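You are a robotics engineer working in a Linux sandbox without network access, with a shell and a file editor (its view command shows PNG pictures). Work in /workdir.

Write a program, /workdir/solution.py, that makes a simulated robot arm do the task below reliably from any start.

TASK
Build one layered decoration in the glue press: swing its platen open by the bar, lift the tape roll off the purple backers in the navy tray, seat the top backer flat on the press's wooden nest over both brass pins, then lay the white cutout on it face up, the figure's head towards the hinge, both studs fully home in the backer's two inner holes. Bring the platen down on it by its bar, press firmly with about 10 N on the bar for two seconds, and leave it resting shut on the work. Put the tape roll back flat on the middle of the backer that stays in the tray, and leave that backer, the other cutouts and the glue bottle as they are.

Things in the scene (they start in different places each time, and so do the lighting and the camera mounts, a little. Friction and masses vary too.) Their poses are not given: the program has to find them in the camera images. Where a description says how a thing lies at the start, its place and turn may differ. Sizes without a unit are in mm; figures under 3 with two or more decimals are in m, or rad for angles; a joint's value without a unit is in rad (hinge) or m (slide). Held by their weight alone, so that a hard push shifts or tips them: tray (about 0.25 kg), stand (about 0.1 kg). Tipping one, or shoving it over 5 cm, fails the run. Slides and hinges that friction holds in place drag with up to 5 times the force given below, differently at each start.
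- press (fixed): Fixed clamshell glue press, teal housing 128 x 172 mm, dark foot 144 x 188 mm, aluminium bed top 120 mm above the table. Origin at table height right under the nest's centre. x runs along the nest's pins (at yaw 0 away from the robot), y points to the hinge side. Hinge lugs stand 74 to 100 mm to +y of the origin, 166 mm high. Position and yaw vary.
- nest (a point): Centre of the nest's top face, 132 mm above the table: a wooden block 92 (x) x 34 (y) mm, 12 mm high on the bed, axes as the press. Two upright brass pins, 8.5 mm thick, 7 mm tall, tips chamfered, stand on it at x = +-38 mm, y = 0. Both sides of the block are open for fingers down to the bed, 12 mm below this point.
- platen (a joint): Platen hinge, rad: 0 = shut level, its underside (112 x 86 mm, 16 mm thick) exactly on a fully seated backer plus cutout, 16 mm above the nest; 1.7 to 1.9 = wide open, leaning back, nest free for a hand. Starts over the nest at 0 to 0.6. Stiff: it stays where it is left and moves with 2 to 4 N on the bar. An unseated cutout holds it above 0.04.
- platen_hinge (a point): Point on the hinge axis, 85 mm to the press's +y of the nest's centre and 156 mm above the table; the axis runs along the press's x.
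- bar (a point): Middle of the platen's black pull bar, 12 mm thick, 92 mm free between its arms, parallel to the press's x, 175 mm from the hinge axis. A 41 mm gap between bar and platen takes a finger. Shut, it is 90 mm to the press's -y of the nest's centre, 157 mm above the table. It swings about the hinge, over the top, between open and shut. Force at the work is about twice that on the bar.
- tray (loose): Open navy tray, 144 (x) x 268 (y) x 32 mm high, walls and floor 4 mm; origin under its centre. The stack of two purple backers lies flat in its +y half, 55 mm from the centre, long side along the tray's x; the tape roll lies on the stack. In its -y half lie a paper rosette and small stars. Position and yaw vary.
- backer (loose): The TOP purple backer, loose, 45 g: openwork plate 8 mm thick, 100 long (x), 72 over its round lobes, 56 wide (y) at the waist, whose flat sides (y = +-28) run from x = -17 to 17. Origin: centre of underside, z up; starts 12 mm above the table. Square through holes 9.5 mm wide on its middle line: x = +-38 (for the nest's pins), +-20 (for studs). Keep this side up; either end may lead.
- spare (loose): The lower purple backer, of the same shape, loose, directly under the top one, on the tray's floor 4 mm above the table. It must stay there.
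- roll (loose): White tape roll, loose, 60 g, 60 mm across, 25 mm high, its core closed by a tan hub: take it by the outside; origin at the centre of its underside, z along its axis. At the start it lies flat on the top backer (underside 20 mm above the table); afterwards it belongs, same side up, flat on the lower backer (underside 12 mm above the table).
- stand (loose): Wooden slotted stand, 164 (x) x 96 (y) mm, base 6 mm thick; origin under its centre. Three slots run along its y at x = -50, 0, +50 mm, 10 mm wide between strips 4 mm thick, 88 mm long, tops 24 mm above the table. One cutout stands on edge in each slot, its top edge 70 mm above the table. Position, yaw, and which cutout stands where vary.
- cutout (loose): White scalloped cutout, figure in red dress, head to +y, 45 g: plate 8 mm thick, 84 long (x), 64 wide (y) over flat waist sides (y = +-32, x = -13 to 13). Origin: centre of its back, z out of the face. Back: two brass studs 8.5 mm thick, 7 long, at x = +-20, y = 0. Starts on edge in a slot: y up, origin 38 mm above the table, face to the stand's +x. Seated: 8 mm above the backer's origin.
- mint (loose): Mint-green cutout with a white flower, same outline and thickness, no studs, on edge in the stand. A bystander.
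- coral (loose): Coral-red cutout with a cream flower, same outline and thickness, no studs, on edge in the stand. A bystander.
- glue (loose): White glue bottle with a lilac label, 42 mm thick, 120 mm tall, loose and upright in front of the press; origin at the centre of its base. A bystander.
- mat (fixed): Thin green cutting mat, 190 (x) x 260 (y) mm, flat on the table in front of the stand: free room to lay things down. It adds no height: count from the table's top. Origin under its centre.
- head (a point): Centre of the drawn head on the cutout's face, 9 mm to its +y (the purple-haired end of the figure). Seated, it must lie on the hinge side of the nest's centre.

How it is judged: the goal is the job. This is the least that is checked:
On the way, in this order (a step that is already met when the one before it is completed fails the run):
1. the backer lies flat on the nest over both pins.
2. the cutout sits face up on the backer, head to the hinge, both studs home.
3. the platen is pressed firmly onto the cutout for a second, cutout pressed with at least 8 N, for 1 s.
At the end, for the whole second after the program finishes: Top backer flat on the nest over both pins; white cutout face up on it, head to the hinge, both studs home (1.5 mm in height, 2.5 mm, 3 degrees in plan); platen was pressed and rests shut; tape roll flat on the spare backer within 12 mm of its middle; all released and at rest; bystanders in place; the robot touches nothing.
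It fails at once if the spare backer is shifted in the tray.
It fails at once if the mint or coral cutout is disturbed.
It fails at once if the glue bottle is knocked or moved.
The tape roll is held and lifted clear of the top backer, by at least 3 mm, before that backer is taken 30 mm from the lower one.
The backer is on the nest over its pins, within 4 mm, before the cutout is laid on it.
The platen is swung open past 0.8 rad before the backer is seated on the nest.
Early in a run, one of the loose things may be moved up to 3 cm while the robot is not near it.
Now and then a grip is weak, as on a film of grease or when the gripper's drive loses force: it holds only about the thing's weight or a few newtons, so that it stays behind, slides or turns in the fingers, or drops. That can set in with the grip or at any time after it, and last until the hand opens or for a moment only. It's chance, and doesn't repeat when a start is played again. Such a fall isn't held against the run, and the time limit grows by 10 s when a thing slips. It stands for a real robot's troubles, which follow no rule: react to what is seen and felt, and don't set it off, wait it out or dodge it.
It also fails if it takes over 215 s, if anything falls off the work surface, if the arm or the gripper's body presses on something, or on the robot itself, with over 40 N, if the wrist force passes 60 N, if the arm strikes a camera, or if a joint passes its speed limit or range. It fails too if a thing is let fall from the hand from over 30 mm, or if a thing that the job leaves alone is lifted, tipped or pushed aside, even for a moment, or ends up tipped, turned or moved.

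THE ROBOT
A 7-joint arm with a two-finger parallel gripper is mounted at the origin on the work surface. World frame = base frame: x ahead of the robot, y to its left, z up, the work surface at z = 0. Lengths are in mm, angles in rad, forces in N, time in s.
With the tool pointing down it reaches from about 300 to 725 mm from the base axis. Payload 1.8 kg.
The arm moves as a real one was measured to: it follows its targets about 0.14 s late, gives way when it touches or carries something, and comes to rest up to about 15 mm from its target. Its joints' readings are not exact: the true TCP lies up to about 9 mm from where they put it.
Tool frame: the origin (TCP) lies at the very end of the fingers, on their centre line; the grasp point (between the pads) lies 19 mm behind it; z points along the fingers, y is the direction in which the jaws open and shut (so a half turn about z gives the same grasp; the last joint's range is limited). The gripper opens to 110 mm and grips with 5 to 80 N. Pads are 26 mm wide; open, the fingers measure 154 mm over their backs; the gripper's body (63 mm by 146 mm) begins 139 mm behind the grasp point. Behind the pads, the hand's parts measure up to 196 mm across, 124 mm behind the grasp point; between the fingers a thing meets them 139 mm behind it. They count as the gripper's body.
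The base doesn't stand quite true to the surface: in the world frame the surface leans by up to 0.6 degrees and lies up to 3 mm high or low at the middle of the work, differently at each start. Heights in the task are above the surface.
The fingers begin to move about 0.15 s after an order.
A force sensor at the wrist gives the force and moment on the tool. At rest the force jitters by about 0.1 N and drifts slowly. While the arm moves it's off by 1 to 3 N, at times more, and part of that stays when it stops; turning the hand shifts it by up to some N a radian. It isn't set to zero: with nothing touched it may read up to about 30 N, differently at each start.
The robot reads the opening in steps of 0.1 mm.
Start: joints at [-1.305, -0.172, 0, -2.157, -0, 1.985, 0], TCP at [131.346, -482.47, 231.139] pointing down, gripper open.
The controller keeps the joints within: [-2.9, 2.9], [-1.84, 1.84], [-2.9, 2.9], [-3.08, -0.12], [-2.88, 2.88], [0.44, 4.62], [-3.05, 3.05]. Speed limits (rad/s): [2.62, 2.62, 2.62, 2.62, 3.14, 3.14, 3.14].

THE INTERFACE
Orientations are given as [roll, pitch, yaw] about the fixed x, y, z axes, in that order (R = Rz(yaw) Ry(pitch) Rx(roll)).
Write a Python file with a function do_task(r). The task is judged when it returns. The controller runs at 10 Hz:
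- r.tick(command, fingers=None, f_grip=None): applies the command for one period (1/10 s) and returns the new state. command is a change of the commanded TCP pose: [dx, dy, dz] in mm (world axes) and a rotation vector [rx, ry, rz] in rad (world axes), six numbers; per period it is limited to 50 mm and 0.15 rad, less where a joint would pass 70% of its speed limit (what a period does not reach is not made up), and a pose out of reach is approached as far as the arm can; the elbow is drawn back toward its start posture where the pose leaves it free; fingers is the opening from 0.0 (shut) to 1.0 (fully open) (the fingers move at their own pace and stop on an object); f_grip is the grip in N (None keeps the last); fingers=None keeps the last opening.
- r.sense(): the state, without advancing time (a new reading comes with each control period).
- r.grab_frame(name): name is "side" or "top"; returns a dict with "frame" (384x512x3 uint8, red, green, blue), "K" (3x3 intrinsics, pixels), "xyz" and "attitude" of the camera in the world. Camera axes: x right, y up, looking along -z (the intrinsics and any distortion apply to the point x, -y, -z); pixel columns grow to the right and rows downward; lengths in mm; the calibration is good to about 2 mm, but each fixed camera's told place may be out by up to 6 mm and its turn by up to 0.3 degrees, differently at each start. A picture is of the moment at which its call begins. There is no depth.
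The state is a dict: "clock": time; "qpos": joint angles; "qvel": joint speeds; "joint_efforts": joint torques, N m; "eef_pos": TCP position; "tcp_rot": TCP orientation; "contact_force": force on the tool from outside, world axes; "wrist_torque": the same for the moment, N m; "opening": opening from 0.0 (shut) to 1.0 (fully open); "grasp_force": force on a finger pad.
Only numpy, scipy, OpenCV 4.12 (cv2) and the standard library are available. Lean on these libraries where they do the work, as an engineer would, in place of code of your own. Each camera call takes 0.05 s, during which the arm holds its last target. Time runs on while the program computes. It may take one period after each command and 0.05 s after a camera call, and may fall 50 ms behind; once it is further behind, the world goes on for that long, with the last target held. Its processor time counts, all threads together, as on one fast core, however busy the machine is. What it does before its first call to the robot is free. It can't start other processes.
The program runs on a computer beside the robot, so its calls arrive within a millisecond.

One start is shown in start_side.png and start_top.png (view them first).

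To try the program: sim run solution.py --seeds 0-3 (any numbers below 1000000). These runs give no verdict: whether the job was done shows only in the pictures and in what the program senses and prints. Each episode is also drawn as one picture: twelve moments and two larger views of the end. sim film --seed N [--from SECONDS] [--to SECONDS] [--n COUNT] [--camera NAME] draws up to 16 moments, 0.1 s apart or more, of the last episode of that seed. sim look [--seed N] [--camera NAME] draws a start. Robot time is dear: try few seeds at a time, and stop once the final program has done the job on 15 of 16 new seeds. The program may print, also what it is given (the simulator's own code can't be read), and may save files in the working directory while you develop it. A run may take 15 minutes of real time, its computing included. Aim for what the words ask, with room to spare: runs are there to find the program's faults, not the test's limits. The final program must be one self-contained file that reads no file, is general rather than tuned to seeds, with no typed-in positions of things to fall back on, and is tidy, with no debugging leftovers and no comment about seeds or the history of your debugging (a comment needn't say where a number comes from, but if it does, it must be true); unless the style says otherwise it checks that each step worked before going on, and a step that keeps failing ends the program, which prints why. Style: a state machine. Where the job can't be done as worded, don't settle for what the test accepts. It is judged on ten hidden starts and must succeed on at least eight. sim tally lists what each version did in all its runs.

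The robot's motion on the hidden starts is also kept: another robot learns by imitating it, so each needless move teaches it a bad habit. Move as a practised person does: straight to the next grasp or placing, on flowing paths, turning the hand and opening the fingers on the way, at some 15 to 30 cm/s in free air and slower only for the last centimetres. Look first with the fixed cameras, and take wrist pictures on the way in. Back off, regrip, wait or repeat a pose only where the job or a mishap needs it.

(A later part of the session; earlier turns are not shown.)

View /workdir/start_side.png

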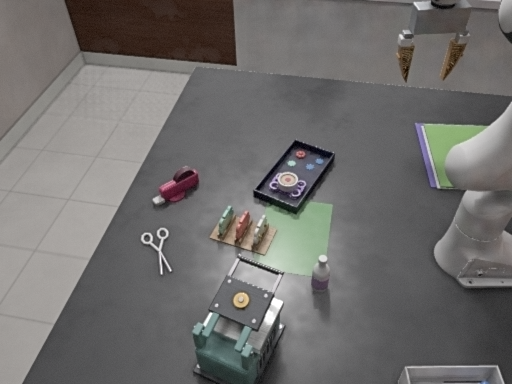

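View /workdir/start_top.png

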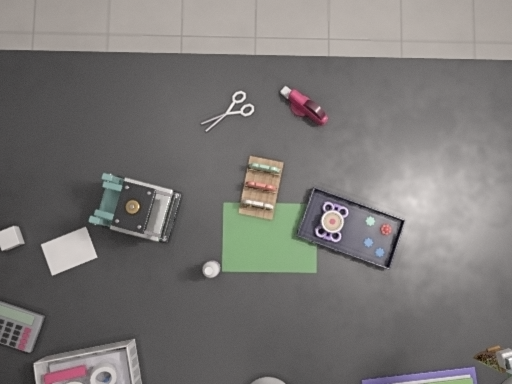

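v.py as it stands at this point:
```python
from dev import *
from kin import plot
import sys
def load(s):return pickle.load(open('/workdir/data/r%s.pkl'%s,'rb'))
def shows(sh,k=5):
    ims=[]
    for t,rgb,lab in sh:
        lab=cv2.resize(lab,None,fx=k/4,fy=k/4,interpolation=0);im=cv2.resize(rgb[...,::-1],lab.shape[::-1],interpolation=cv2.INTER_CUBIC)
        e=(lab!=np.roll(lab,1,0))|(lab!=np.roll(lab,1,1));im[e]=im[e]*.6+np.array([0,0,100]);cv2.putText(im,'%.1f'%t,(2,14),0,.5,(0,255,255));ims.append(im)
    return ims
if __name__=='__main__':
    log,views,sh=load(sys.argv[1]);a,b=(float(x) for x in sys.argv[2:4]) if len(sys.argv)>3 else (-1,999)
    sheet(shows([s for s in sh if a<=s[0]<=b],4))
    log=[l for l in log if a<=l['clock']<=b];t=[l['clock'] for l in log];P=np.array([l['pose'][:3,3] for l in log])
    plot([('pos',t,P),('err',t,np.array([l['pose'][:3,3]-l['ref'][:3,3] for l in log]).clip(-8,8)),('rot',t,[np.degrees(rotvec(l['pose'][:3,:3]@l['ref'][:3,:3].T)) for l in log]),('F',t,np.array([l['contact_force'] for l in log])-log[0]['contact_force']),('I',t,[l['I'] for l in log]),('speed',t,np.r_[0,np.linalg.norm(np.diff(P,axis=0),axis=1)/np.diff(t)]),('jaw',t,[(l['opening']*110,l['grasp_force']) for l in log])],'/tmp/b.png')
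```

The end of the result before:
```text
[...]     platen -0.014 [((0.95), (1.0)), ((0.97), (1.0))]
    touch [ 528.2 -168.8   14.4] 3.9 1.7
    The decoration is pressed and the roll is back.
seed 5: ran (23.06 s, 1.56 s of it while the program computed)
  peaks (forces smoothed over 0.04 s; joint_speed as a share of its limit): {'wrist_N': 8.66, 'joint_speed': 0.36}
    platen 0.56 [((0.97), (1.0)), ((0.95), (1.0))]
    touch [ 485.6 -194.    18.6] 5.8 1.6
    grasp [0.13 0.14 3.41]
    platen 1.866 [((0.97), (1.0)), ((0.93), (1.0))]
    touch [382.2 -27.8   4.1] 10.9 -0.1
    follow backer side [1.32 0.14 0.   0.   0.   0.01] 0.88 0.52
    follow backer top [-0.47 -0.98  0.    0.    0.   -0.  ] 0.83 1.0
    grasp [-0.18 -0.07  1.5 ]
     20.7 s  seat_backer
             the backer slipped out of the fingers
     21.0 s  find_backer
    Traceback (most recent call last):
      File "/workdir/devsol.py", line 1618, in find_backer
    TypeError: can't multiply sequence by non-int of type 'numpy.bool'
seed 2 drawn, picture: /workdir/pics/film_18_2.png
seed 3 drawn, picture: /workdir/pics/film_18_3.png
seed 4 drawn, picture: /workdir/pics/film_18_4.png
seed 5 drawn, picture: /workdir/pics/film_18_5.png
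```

```bash
cd /workdir; ./L 2 swing | tail -32; ./L 3 swing | sed -n '/seat_backer/,/draw_cut/p';./L 4 swing | sed -n '/seat_backer/,/draw_cut/p'; ./L 5 | tail -5; sim film --seed 2 --from 31 --to 33.5 --n 8; ls data; python3 -c "
from v import *
for l in load(5)[0][-12:]:print(l['clock'],l['opening']*110,l['grasp_force'],l['contact_force'],l['pose'][:3,3])"
```

View /workdir/pics/film_18_2.png

```text
    grasp [-0.44  0.03  1.79]
     21.5 s  seat_backer
    hand [500. 201. 165.] [-0.8  2.4] 0.87 0.99
      update [0.39 1.14] [0.47 0.61]
    touch [497.2 217.7 135.9] 2.7 1.4
      seat [ 0.539  0.41   2.02   0.    -0.001  0.   ] [-1.2 -1.8 -1. ]
      seat [ 0.523  0.397  1.964 -0.    -0.001  0.   ] [-1.8 -2.1  1.4]
      seat [ 0.493  0.373  1.926 -0.    -0.001  0.   ] [-1.6 -1.8  2.4]
      seat [ 0.476  0.364  1.91  -0.001 -0.001  0.   ] [-1.7 -1.7  2.8]
     26.1 s  draw_cutout
    follow stand [-0.33   0.052  0.     0.     0.     0.001] 0.93 1.0
    stand [('top', ([575.4, -39.8,   0. ]), (0.135))]
      update [ 0.02 -0.12] [0.64 0.58]
    hand [526. -46. 109.] [-0.3 -1.1] 0.88 1.0
      update [ 0.1  -0.45] [0.31 0.43]
    follow stand [-0.044 -0.054  0.     0.     0.    -0.001] 0.92 1.0
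    stand [('side', ([575.6, -40.2,   0. ]), (0.133))]
      update [-0.08  0.09] [0.33 0.53]
    follow backer side [ 0.23  3.23  0.    0.    0.   -0.  ] 0.75 0.61
    follow backer top [ 0.   -2.36  0.    0.    0.    0.02] 0.76 1.0
    clench 6.5 25.0
     30.3 s  lay_cutout
      lay [686.92  -0.2  512.65 -39.27   0.     0.   593.22]
      lay [680.92  -0.05 512.65 -39.27   0.     0.   561.32]
      lay [674.92   0.1  512.65 -39.27   0.     0.   527.64]
      lay [668.92   0.25 512.65 -39.27   0.     0.   492.64]
      lay [661.65   0.4  437.66 -40.28   0.     3.81 388.72]
      lay [631.08   0.55 436.92  14.     0.     6.19 380.49]
      lay [551.66   0.7  392.48 -27.32   0.    29.85 284.68]
      lay [680.92   0.85 512.65 -39.27   0.     0.   353.41]
    touch [385.2   0.5  33.4] 4.2 5.7
    saved /workdir/data/run_357546.pkl
     21.4 s  seat_backer
    hand [556. 267. 163.] [0.  1.7] 0.82 0.99
      update [-0.    0.87] [0.5  0.68]
    touch [555.5 280.8 137.7] 6.8 1.7
      seat [ 0.545  1.289  3.847  0.002 -0.001 -0.   ] [-0.4 -0.6 10.5]
      seat [ 0.468  1.262  3.902  0.001 -0.001 -0.   ] [1.7 0.2 7.8]
      seat [ 0.458  1.27   3.926 -0.    -0.001 -0.   ] [ 1.8 -0.1  7.2]
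      seat [ 0.459  1.275  3.946 -0.    -0.    -0.   ] [1.7 0.3 6.8]
      spiral [ 0.48  1.3   3.99 -0.   -0.    0.  ] [0.4 1.8] [2.  0.  6.1]
      spiral [ 0.47  1.47  4.05 -0.   -0.    0.01] [-0.3  1.5] [2.2 0.6 4.7]
      spiral [ 0.5   1.5   4.04  0.   -0.    0.01] [-0.5  0.7] [1.7 0.4 5. ]
      spiral [0.51 1.47 4.02 0.   0.   0.01] [-0.   0.1] [1.6 0.5 4.7]
      spiral [0.54 1.49 4.02 0.   0.   0.01] [ 0.8 -0.2] [0.7 0.7 5.4]
      spiral [0.69 1.52 4.07 0.   0.   0.01] [1.5 0.1] [1.  0.6 4.8]
      spiral [0.76 1.44 4.09 0.   0.   0.  ] [2.1 0.6] [1.2 0.7 4. ]
      spiral [ 0.8   1.39  4.11 -0.    0.   -0.01] [2.3 1.4] [1.5 0.2 4. ]
      spiral [ 0.85  1.4   4.14 -0.    0.   -0.01] [2.2 2.2] [ 1.2 -0.1  4.3]
      spiral [ 0.87  1.44  4.12 -0.    0.   -0.01] [1.8 2.9] [ 0.4 -0.5  5.5]
      spiral [ 0.84  1.48  4.08 -0.    0.   -0.01] [1.2 3.4] [ 0.7 -1.2  7. ]
      spiral [ 0.92  1.57  4.14 -0.    0.   -0.01] [0.4 3.6] [ 1.7 -0.5  5. ]
      spiral [ 0.89  1.71  4.15 -0.    0.    0.  ] [-0.4  3.5] [ 1.9 -0.7  4.7]
      spiral [ 0.85  1.75  4.15 -0.   -0.    0.01] [-1.1  3.2] [ 2.4 -1.1  4.4]
      spiral [ 0.82  1.68  4.14 -0.   -0.    0.01] [-1.7  2.7] [ 2.5 -0.9  4.4]
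      spiral [ 0.8   1.65  4.11 -0.   -0.    0.01] [-2.1  2.1] [ 2.8 -0.5  4. ]
      spiral [ 0.73  1.62  4.09  0.   -0.    0.01] [-2.3  1.3] [3.1 0.2 3.9]
      spiral [ 0.42  1.57  4.07  0.   -0.    0.01] [-2.3  0.5] [3.2 0.4 4.3]
      spiral [ 0.01  1.47  4.06  0.   -0.    0.  ] [-2.1 -0.3] [2.7 0.4 4.2]
      spiral [-0.22  1.22  4.05  0.   -0.   -0.  ] [-1.6 -0.9] [3.2 0.8 3.5]
      spiral [-0.16  1.02  4.05  0.   -0.   -0.01] [-1.  -1.5] [2.5 0.7 4.6]
      spiral [-0.15  0.99  4.04  0.   -0.   -0.01] [-0.3 -1.8] [2.3 1.3 4.8]
      spiral [-0.14  0.97  4.08  0.   -0.   -0.01] [ 0.5 -2. ] [2.6 1.9 3.4]
      spiral [-0.1   0.89  4.08  0.   -0.   -0.01] [ 1.3 -2. ] [2.2 1.9 3.3]
      spiral [-0.04  0.87  4.08  0.    0.   -0.  ] [ 2.  -1.7] [1.6 2.2 3.6]
      spiral [0.02 1.03 4.1  0.   0.   0.  ] [ 2.7 -1.3] [1.2 2.3 3.6]
      seat [0.032 1.333 4.034 0.001 0.003 0.005] [1.6 0.6 5.7]
      seat [-0.007  1.414  4.003 -0.     0.002  0.006] [ 1.7 -0.1  7.2]
      seat [ 0.016  1.462  3.988 -0.001  0.002  0.006] [ 1.1 -0.2  8.5]
      seat [ 0.018  1.475  4.022 -0.002  0.001  0.004] [ 1.3 -0.3  7.5]
     29.0 s  draw_cutout
     20.6 s  seat_backer
    hand [567. 308. 161.] [-0.4 -1.9] 0.8 1.0
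      update [ 0.19 -0.99] [0.51 0.73]
    touch [568.6 318.7 141.4] 4.2 1.1
      seat [ 0.937 -0.207  7.673 -0.001 -0.002 -0.   ] [-5.4 -0.8  5.1]
      seat [ 0.873 -0.269  7.456 -0.    -0.001 -0.   ] [-5.3 -0.9  7.8]
      seat [ 0.949 -0.235  7.434  0.    -0.    -0.   ] [-6.3 -1.5  8.4]
      seat [ 1.001 -0.202  7.426  0.    -0.    -0.   ] [-7.  -1.3  8.6]
      spiral [ 1.06 -0.19  7.61  0.   -0.    0.  ] [0.9 0.2] [-5.2 -1.2  4.1]
      spiral [ 1.09 -0.19  7.77 -0.   -0.    0.01] [0.1 0. ] [-5.1 -0.5  2.6]
      spiral [ 1.11 -0.22  7.74 -0.   -0.    0.01] [ 0.  -0.8] [-5.2 -0.4  2.8]
      spiral [ 1.1  -0.27  7.7   0.   -0.    0.01] [ 0.5 -1.4] [-4.7 -0.1  3.4]
      spiral [ 1.17 -0.27  7.7   0.    0.    0.01] [ 1.2 -1.7] [-5.7 -0.5  3.6]
      spiral [ 1.3  -0.33  7.8   0.    0.    0.01] [ 2.  -1.4] [-5.4 -0.5  2.1]
      spiral [ 1.42 -0.45  7.85  0.    0.   -0.  ] [ 2.6 -0.9] [-5.4 -0.6  2.1]
      spiral [ 1.57 -0.47  7.89 -0.    0.   -0.01] [ 2.8 -0.1] [-5.2 -0.4  2.6]
      spiral [ 1.69 -0.4   7.88 -0.    0.   -0.01] [2.7 0.7] [-5.4 -0.6  2.9]
      spiral [ 1.71 -0.36  7.85 -0.    0.   -0.01] [2.3 1.4] [-5.4 -1.2  3.2]
      spiral [ 1.67 -0.32  7.81 -0.    0.   -0.01] [1.7 1.9] [-5.3 -1.8  3.9]
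      spiral [ 1.75 -0.15  7.84 -0.    0.   -0.01] [0.9 2.1] [-5.2 -2.1  2.7]
      spiral [ 1.79  0.19  7.82 -0.   -0.   -0.  ] [0.1 2. ] [-4.8 -1.5  2.5]
      spiral [ 1.66  0.53  7.75 -0.   -0.    0.01] [-0.6  1.7] [-4.7 -1.3  2.6]
      spiral [ 1.43  0.78  7.66 -0.   -0.    0.01] [-1.2  1.2] [-3.8 -1.3  2.2]
      spiral [ 1.13  0.9   7.53  0.   -0.    0.01] [-1.6  0.5] [-3.8 -1.   2.4]
      spiral [-0.28  1.54  6.64  0.   -0.    0.01] [-1.8 -0.2] [-3.5  0.  -0.1]
      spiral [-1.31  2.34  4.81  0.   -0.    0.01] [-1.8 -1. ] [-3.1  1.7 -1.9]
      seat [-1.347  2.317  3.344  0.004 -0.002  0.004] [-1.9  1.5 -0.7]
      seat [-1.369  2.419  1.795  0.002 -0.001  0.004] [-2.8  0.5 -1.2]
      seat [-1.189  2.578  1.101  0.     0.002  0.005] [-5.4 -1.3  6.4]
      seat [-1.157  2.588  1.121  0.     0.002  0.007] [-4.8 -0.9  4.5]
      seat [-1.171  2.592  1.105 -0.     0.002  0.008] [-4.6 -0.6  4.8]
     27.1 s  draw_cutout
seed 2 drawn, picture: /workdir/pics/film_18_2.png
seed 3 drawn, picture: /workdir/pics/film_18_3.png
seed 4 drawn, picture: /workdir/pics/film_18_4.png
seed 5 drawn, picture: /workdir/pics/film_18_5.png
4 run
picture: /workdir/pics/part_1_2.png
p1.pkl
r0.pkl
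r1.pkl
r2.pkl
r3.pkl
r4.pkl
r5.pkl
start_1799216056629129902.pkl
start_1799216057049615040.pkl
start_1799216058090326273.pkl
start_1799216058473878145.pkl
start_1799216061776845145.pkl
start_1799216063075397920.pkl
start_1799216064390702212.pkl
start_1799216064659251046.pkl
20.2083 72.0564705882353 0.0 [ 0.873 -5.826 -1.037] [ 487.209 -195.61    13.498]
20.3083 72.0564705882353 0.0 [ 0.758 -5.799 -0.954] [ 487.22  -195.795   13.522]
20.4083 65.35891402714932 0.0 [ 0.668 -5.767 -1.128] [ 487.219 -195.799   13.522]
20.5083 56.92923076923078 0.13902667444199324 [ 0.704 -5.879 -1.199] [ 487.223 -195.78    13.524]
20.6083 52.772126696832586 44.99957621097565 [ 0.909 -5.648 -0.713] [ 487.232 -195.733   13.509]
20.7083 52.772126696832586 44.99949887394905 [ 0.472 -6.068 -0.641] [ 487.229 -195.73    13.503]
20.8083 53.926877828054295 7.110077746751813 [ 0.558 -5.97  -1.817] [ 487.359 -195.631   13.69 ]
20.9083 53.81140271493212 6.12301234187953 [ 0.758 -6.602 -2.115] [ 487.021 -194.873   15.671]
21.0083 25.750950226244342 0.0 [ 0.841 -6.819 -2.154] [ 487.203 -192.499   23.458]
21.1083 3.1178280542986427 0.0 [ 1.706 -4.968  1.895] [ 489.852 -187.696   38.015]
21.2083 0.4619004524886878 0.0 [ 1.428 -5.281  1.048] [ 491.673 -184.276   47.488]
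21.3083 0.4619004524886878 0.0 [ 2.49  -5.529 -0.414] [ 491.03  -183.706   48.794]
```

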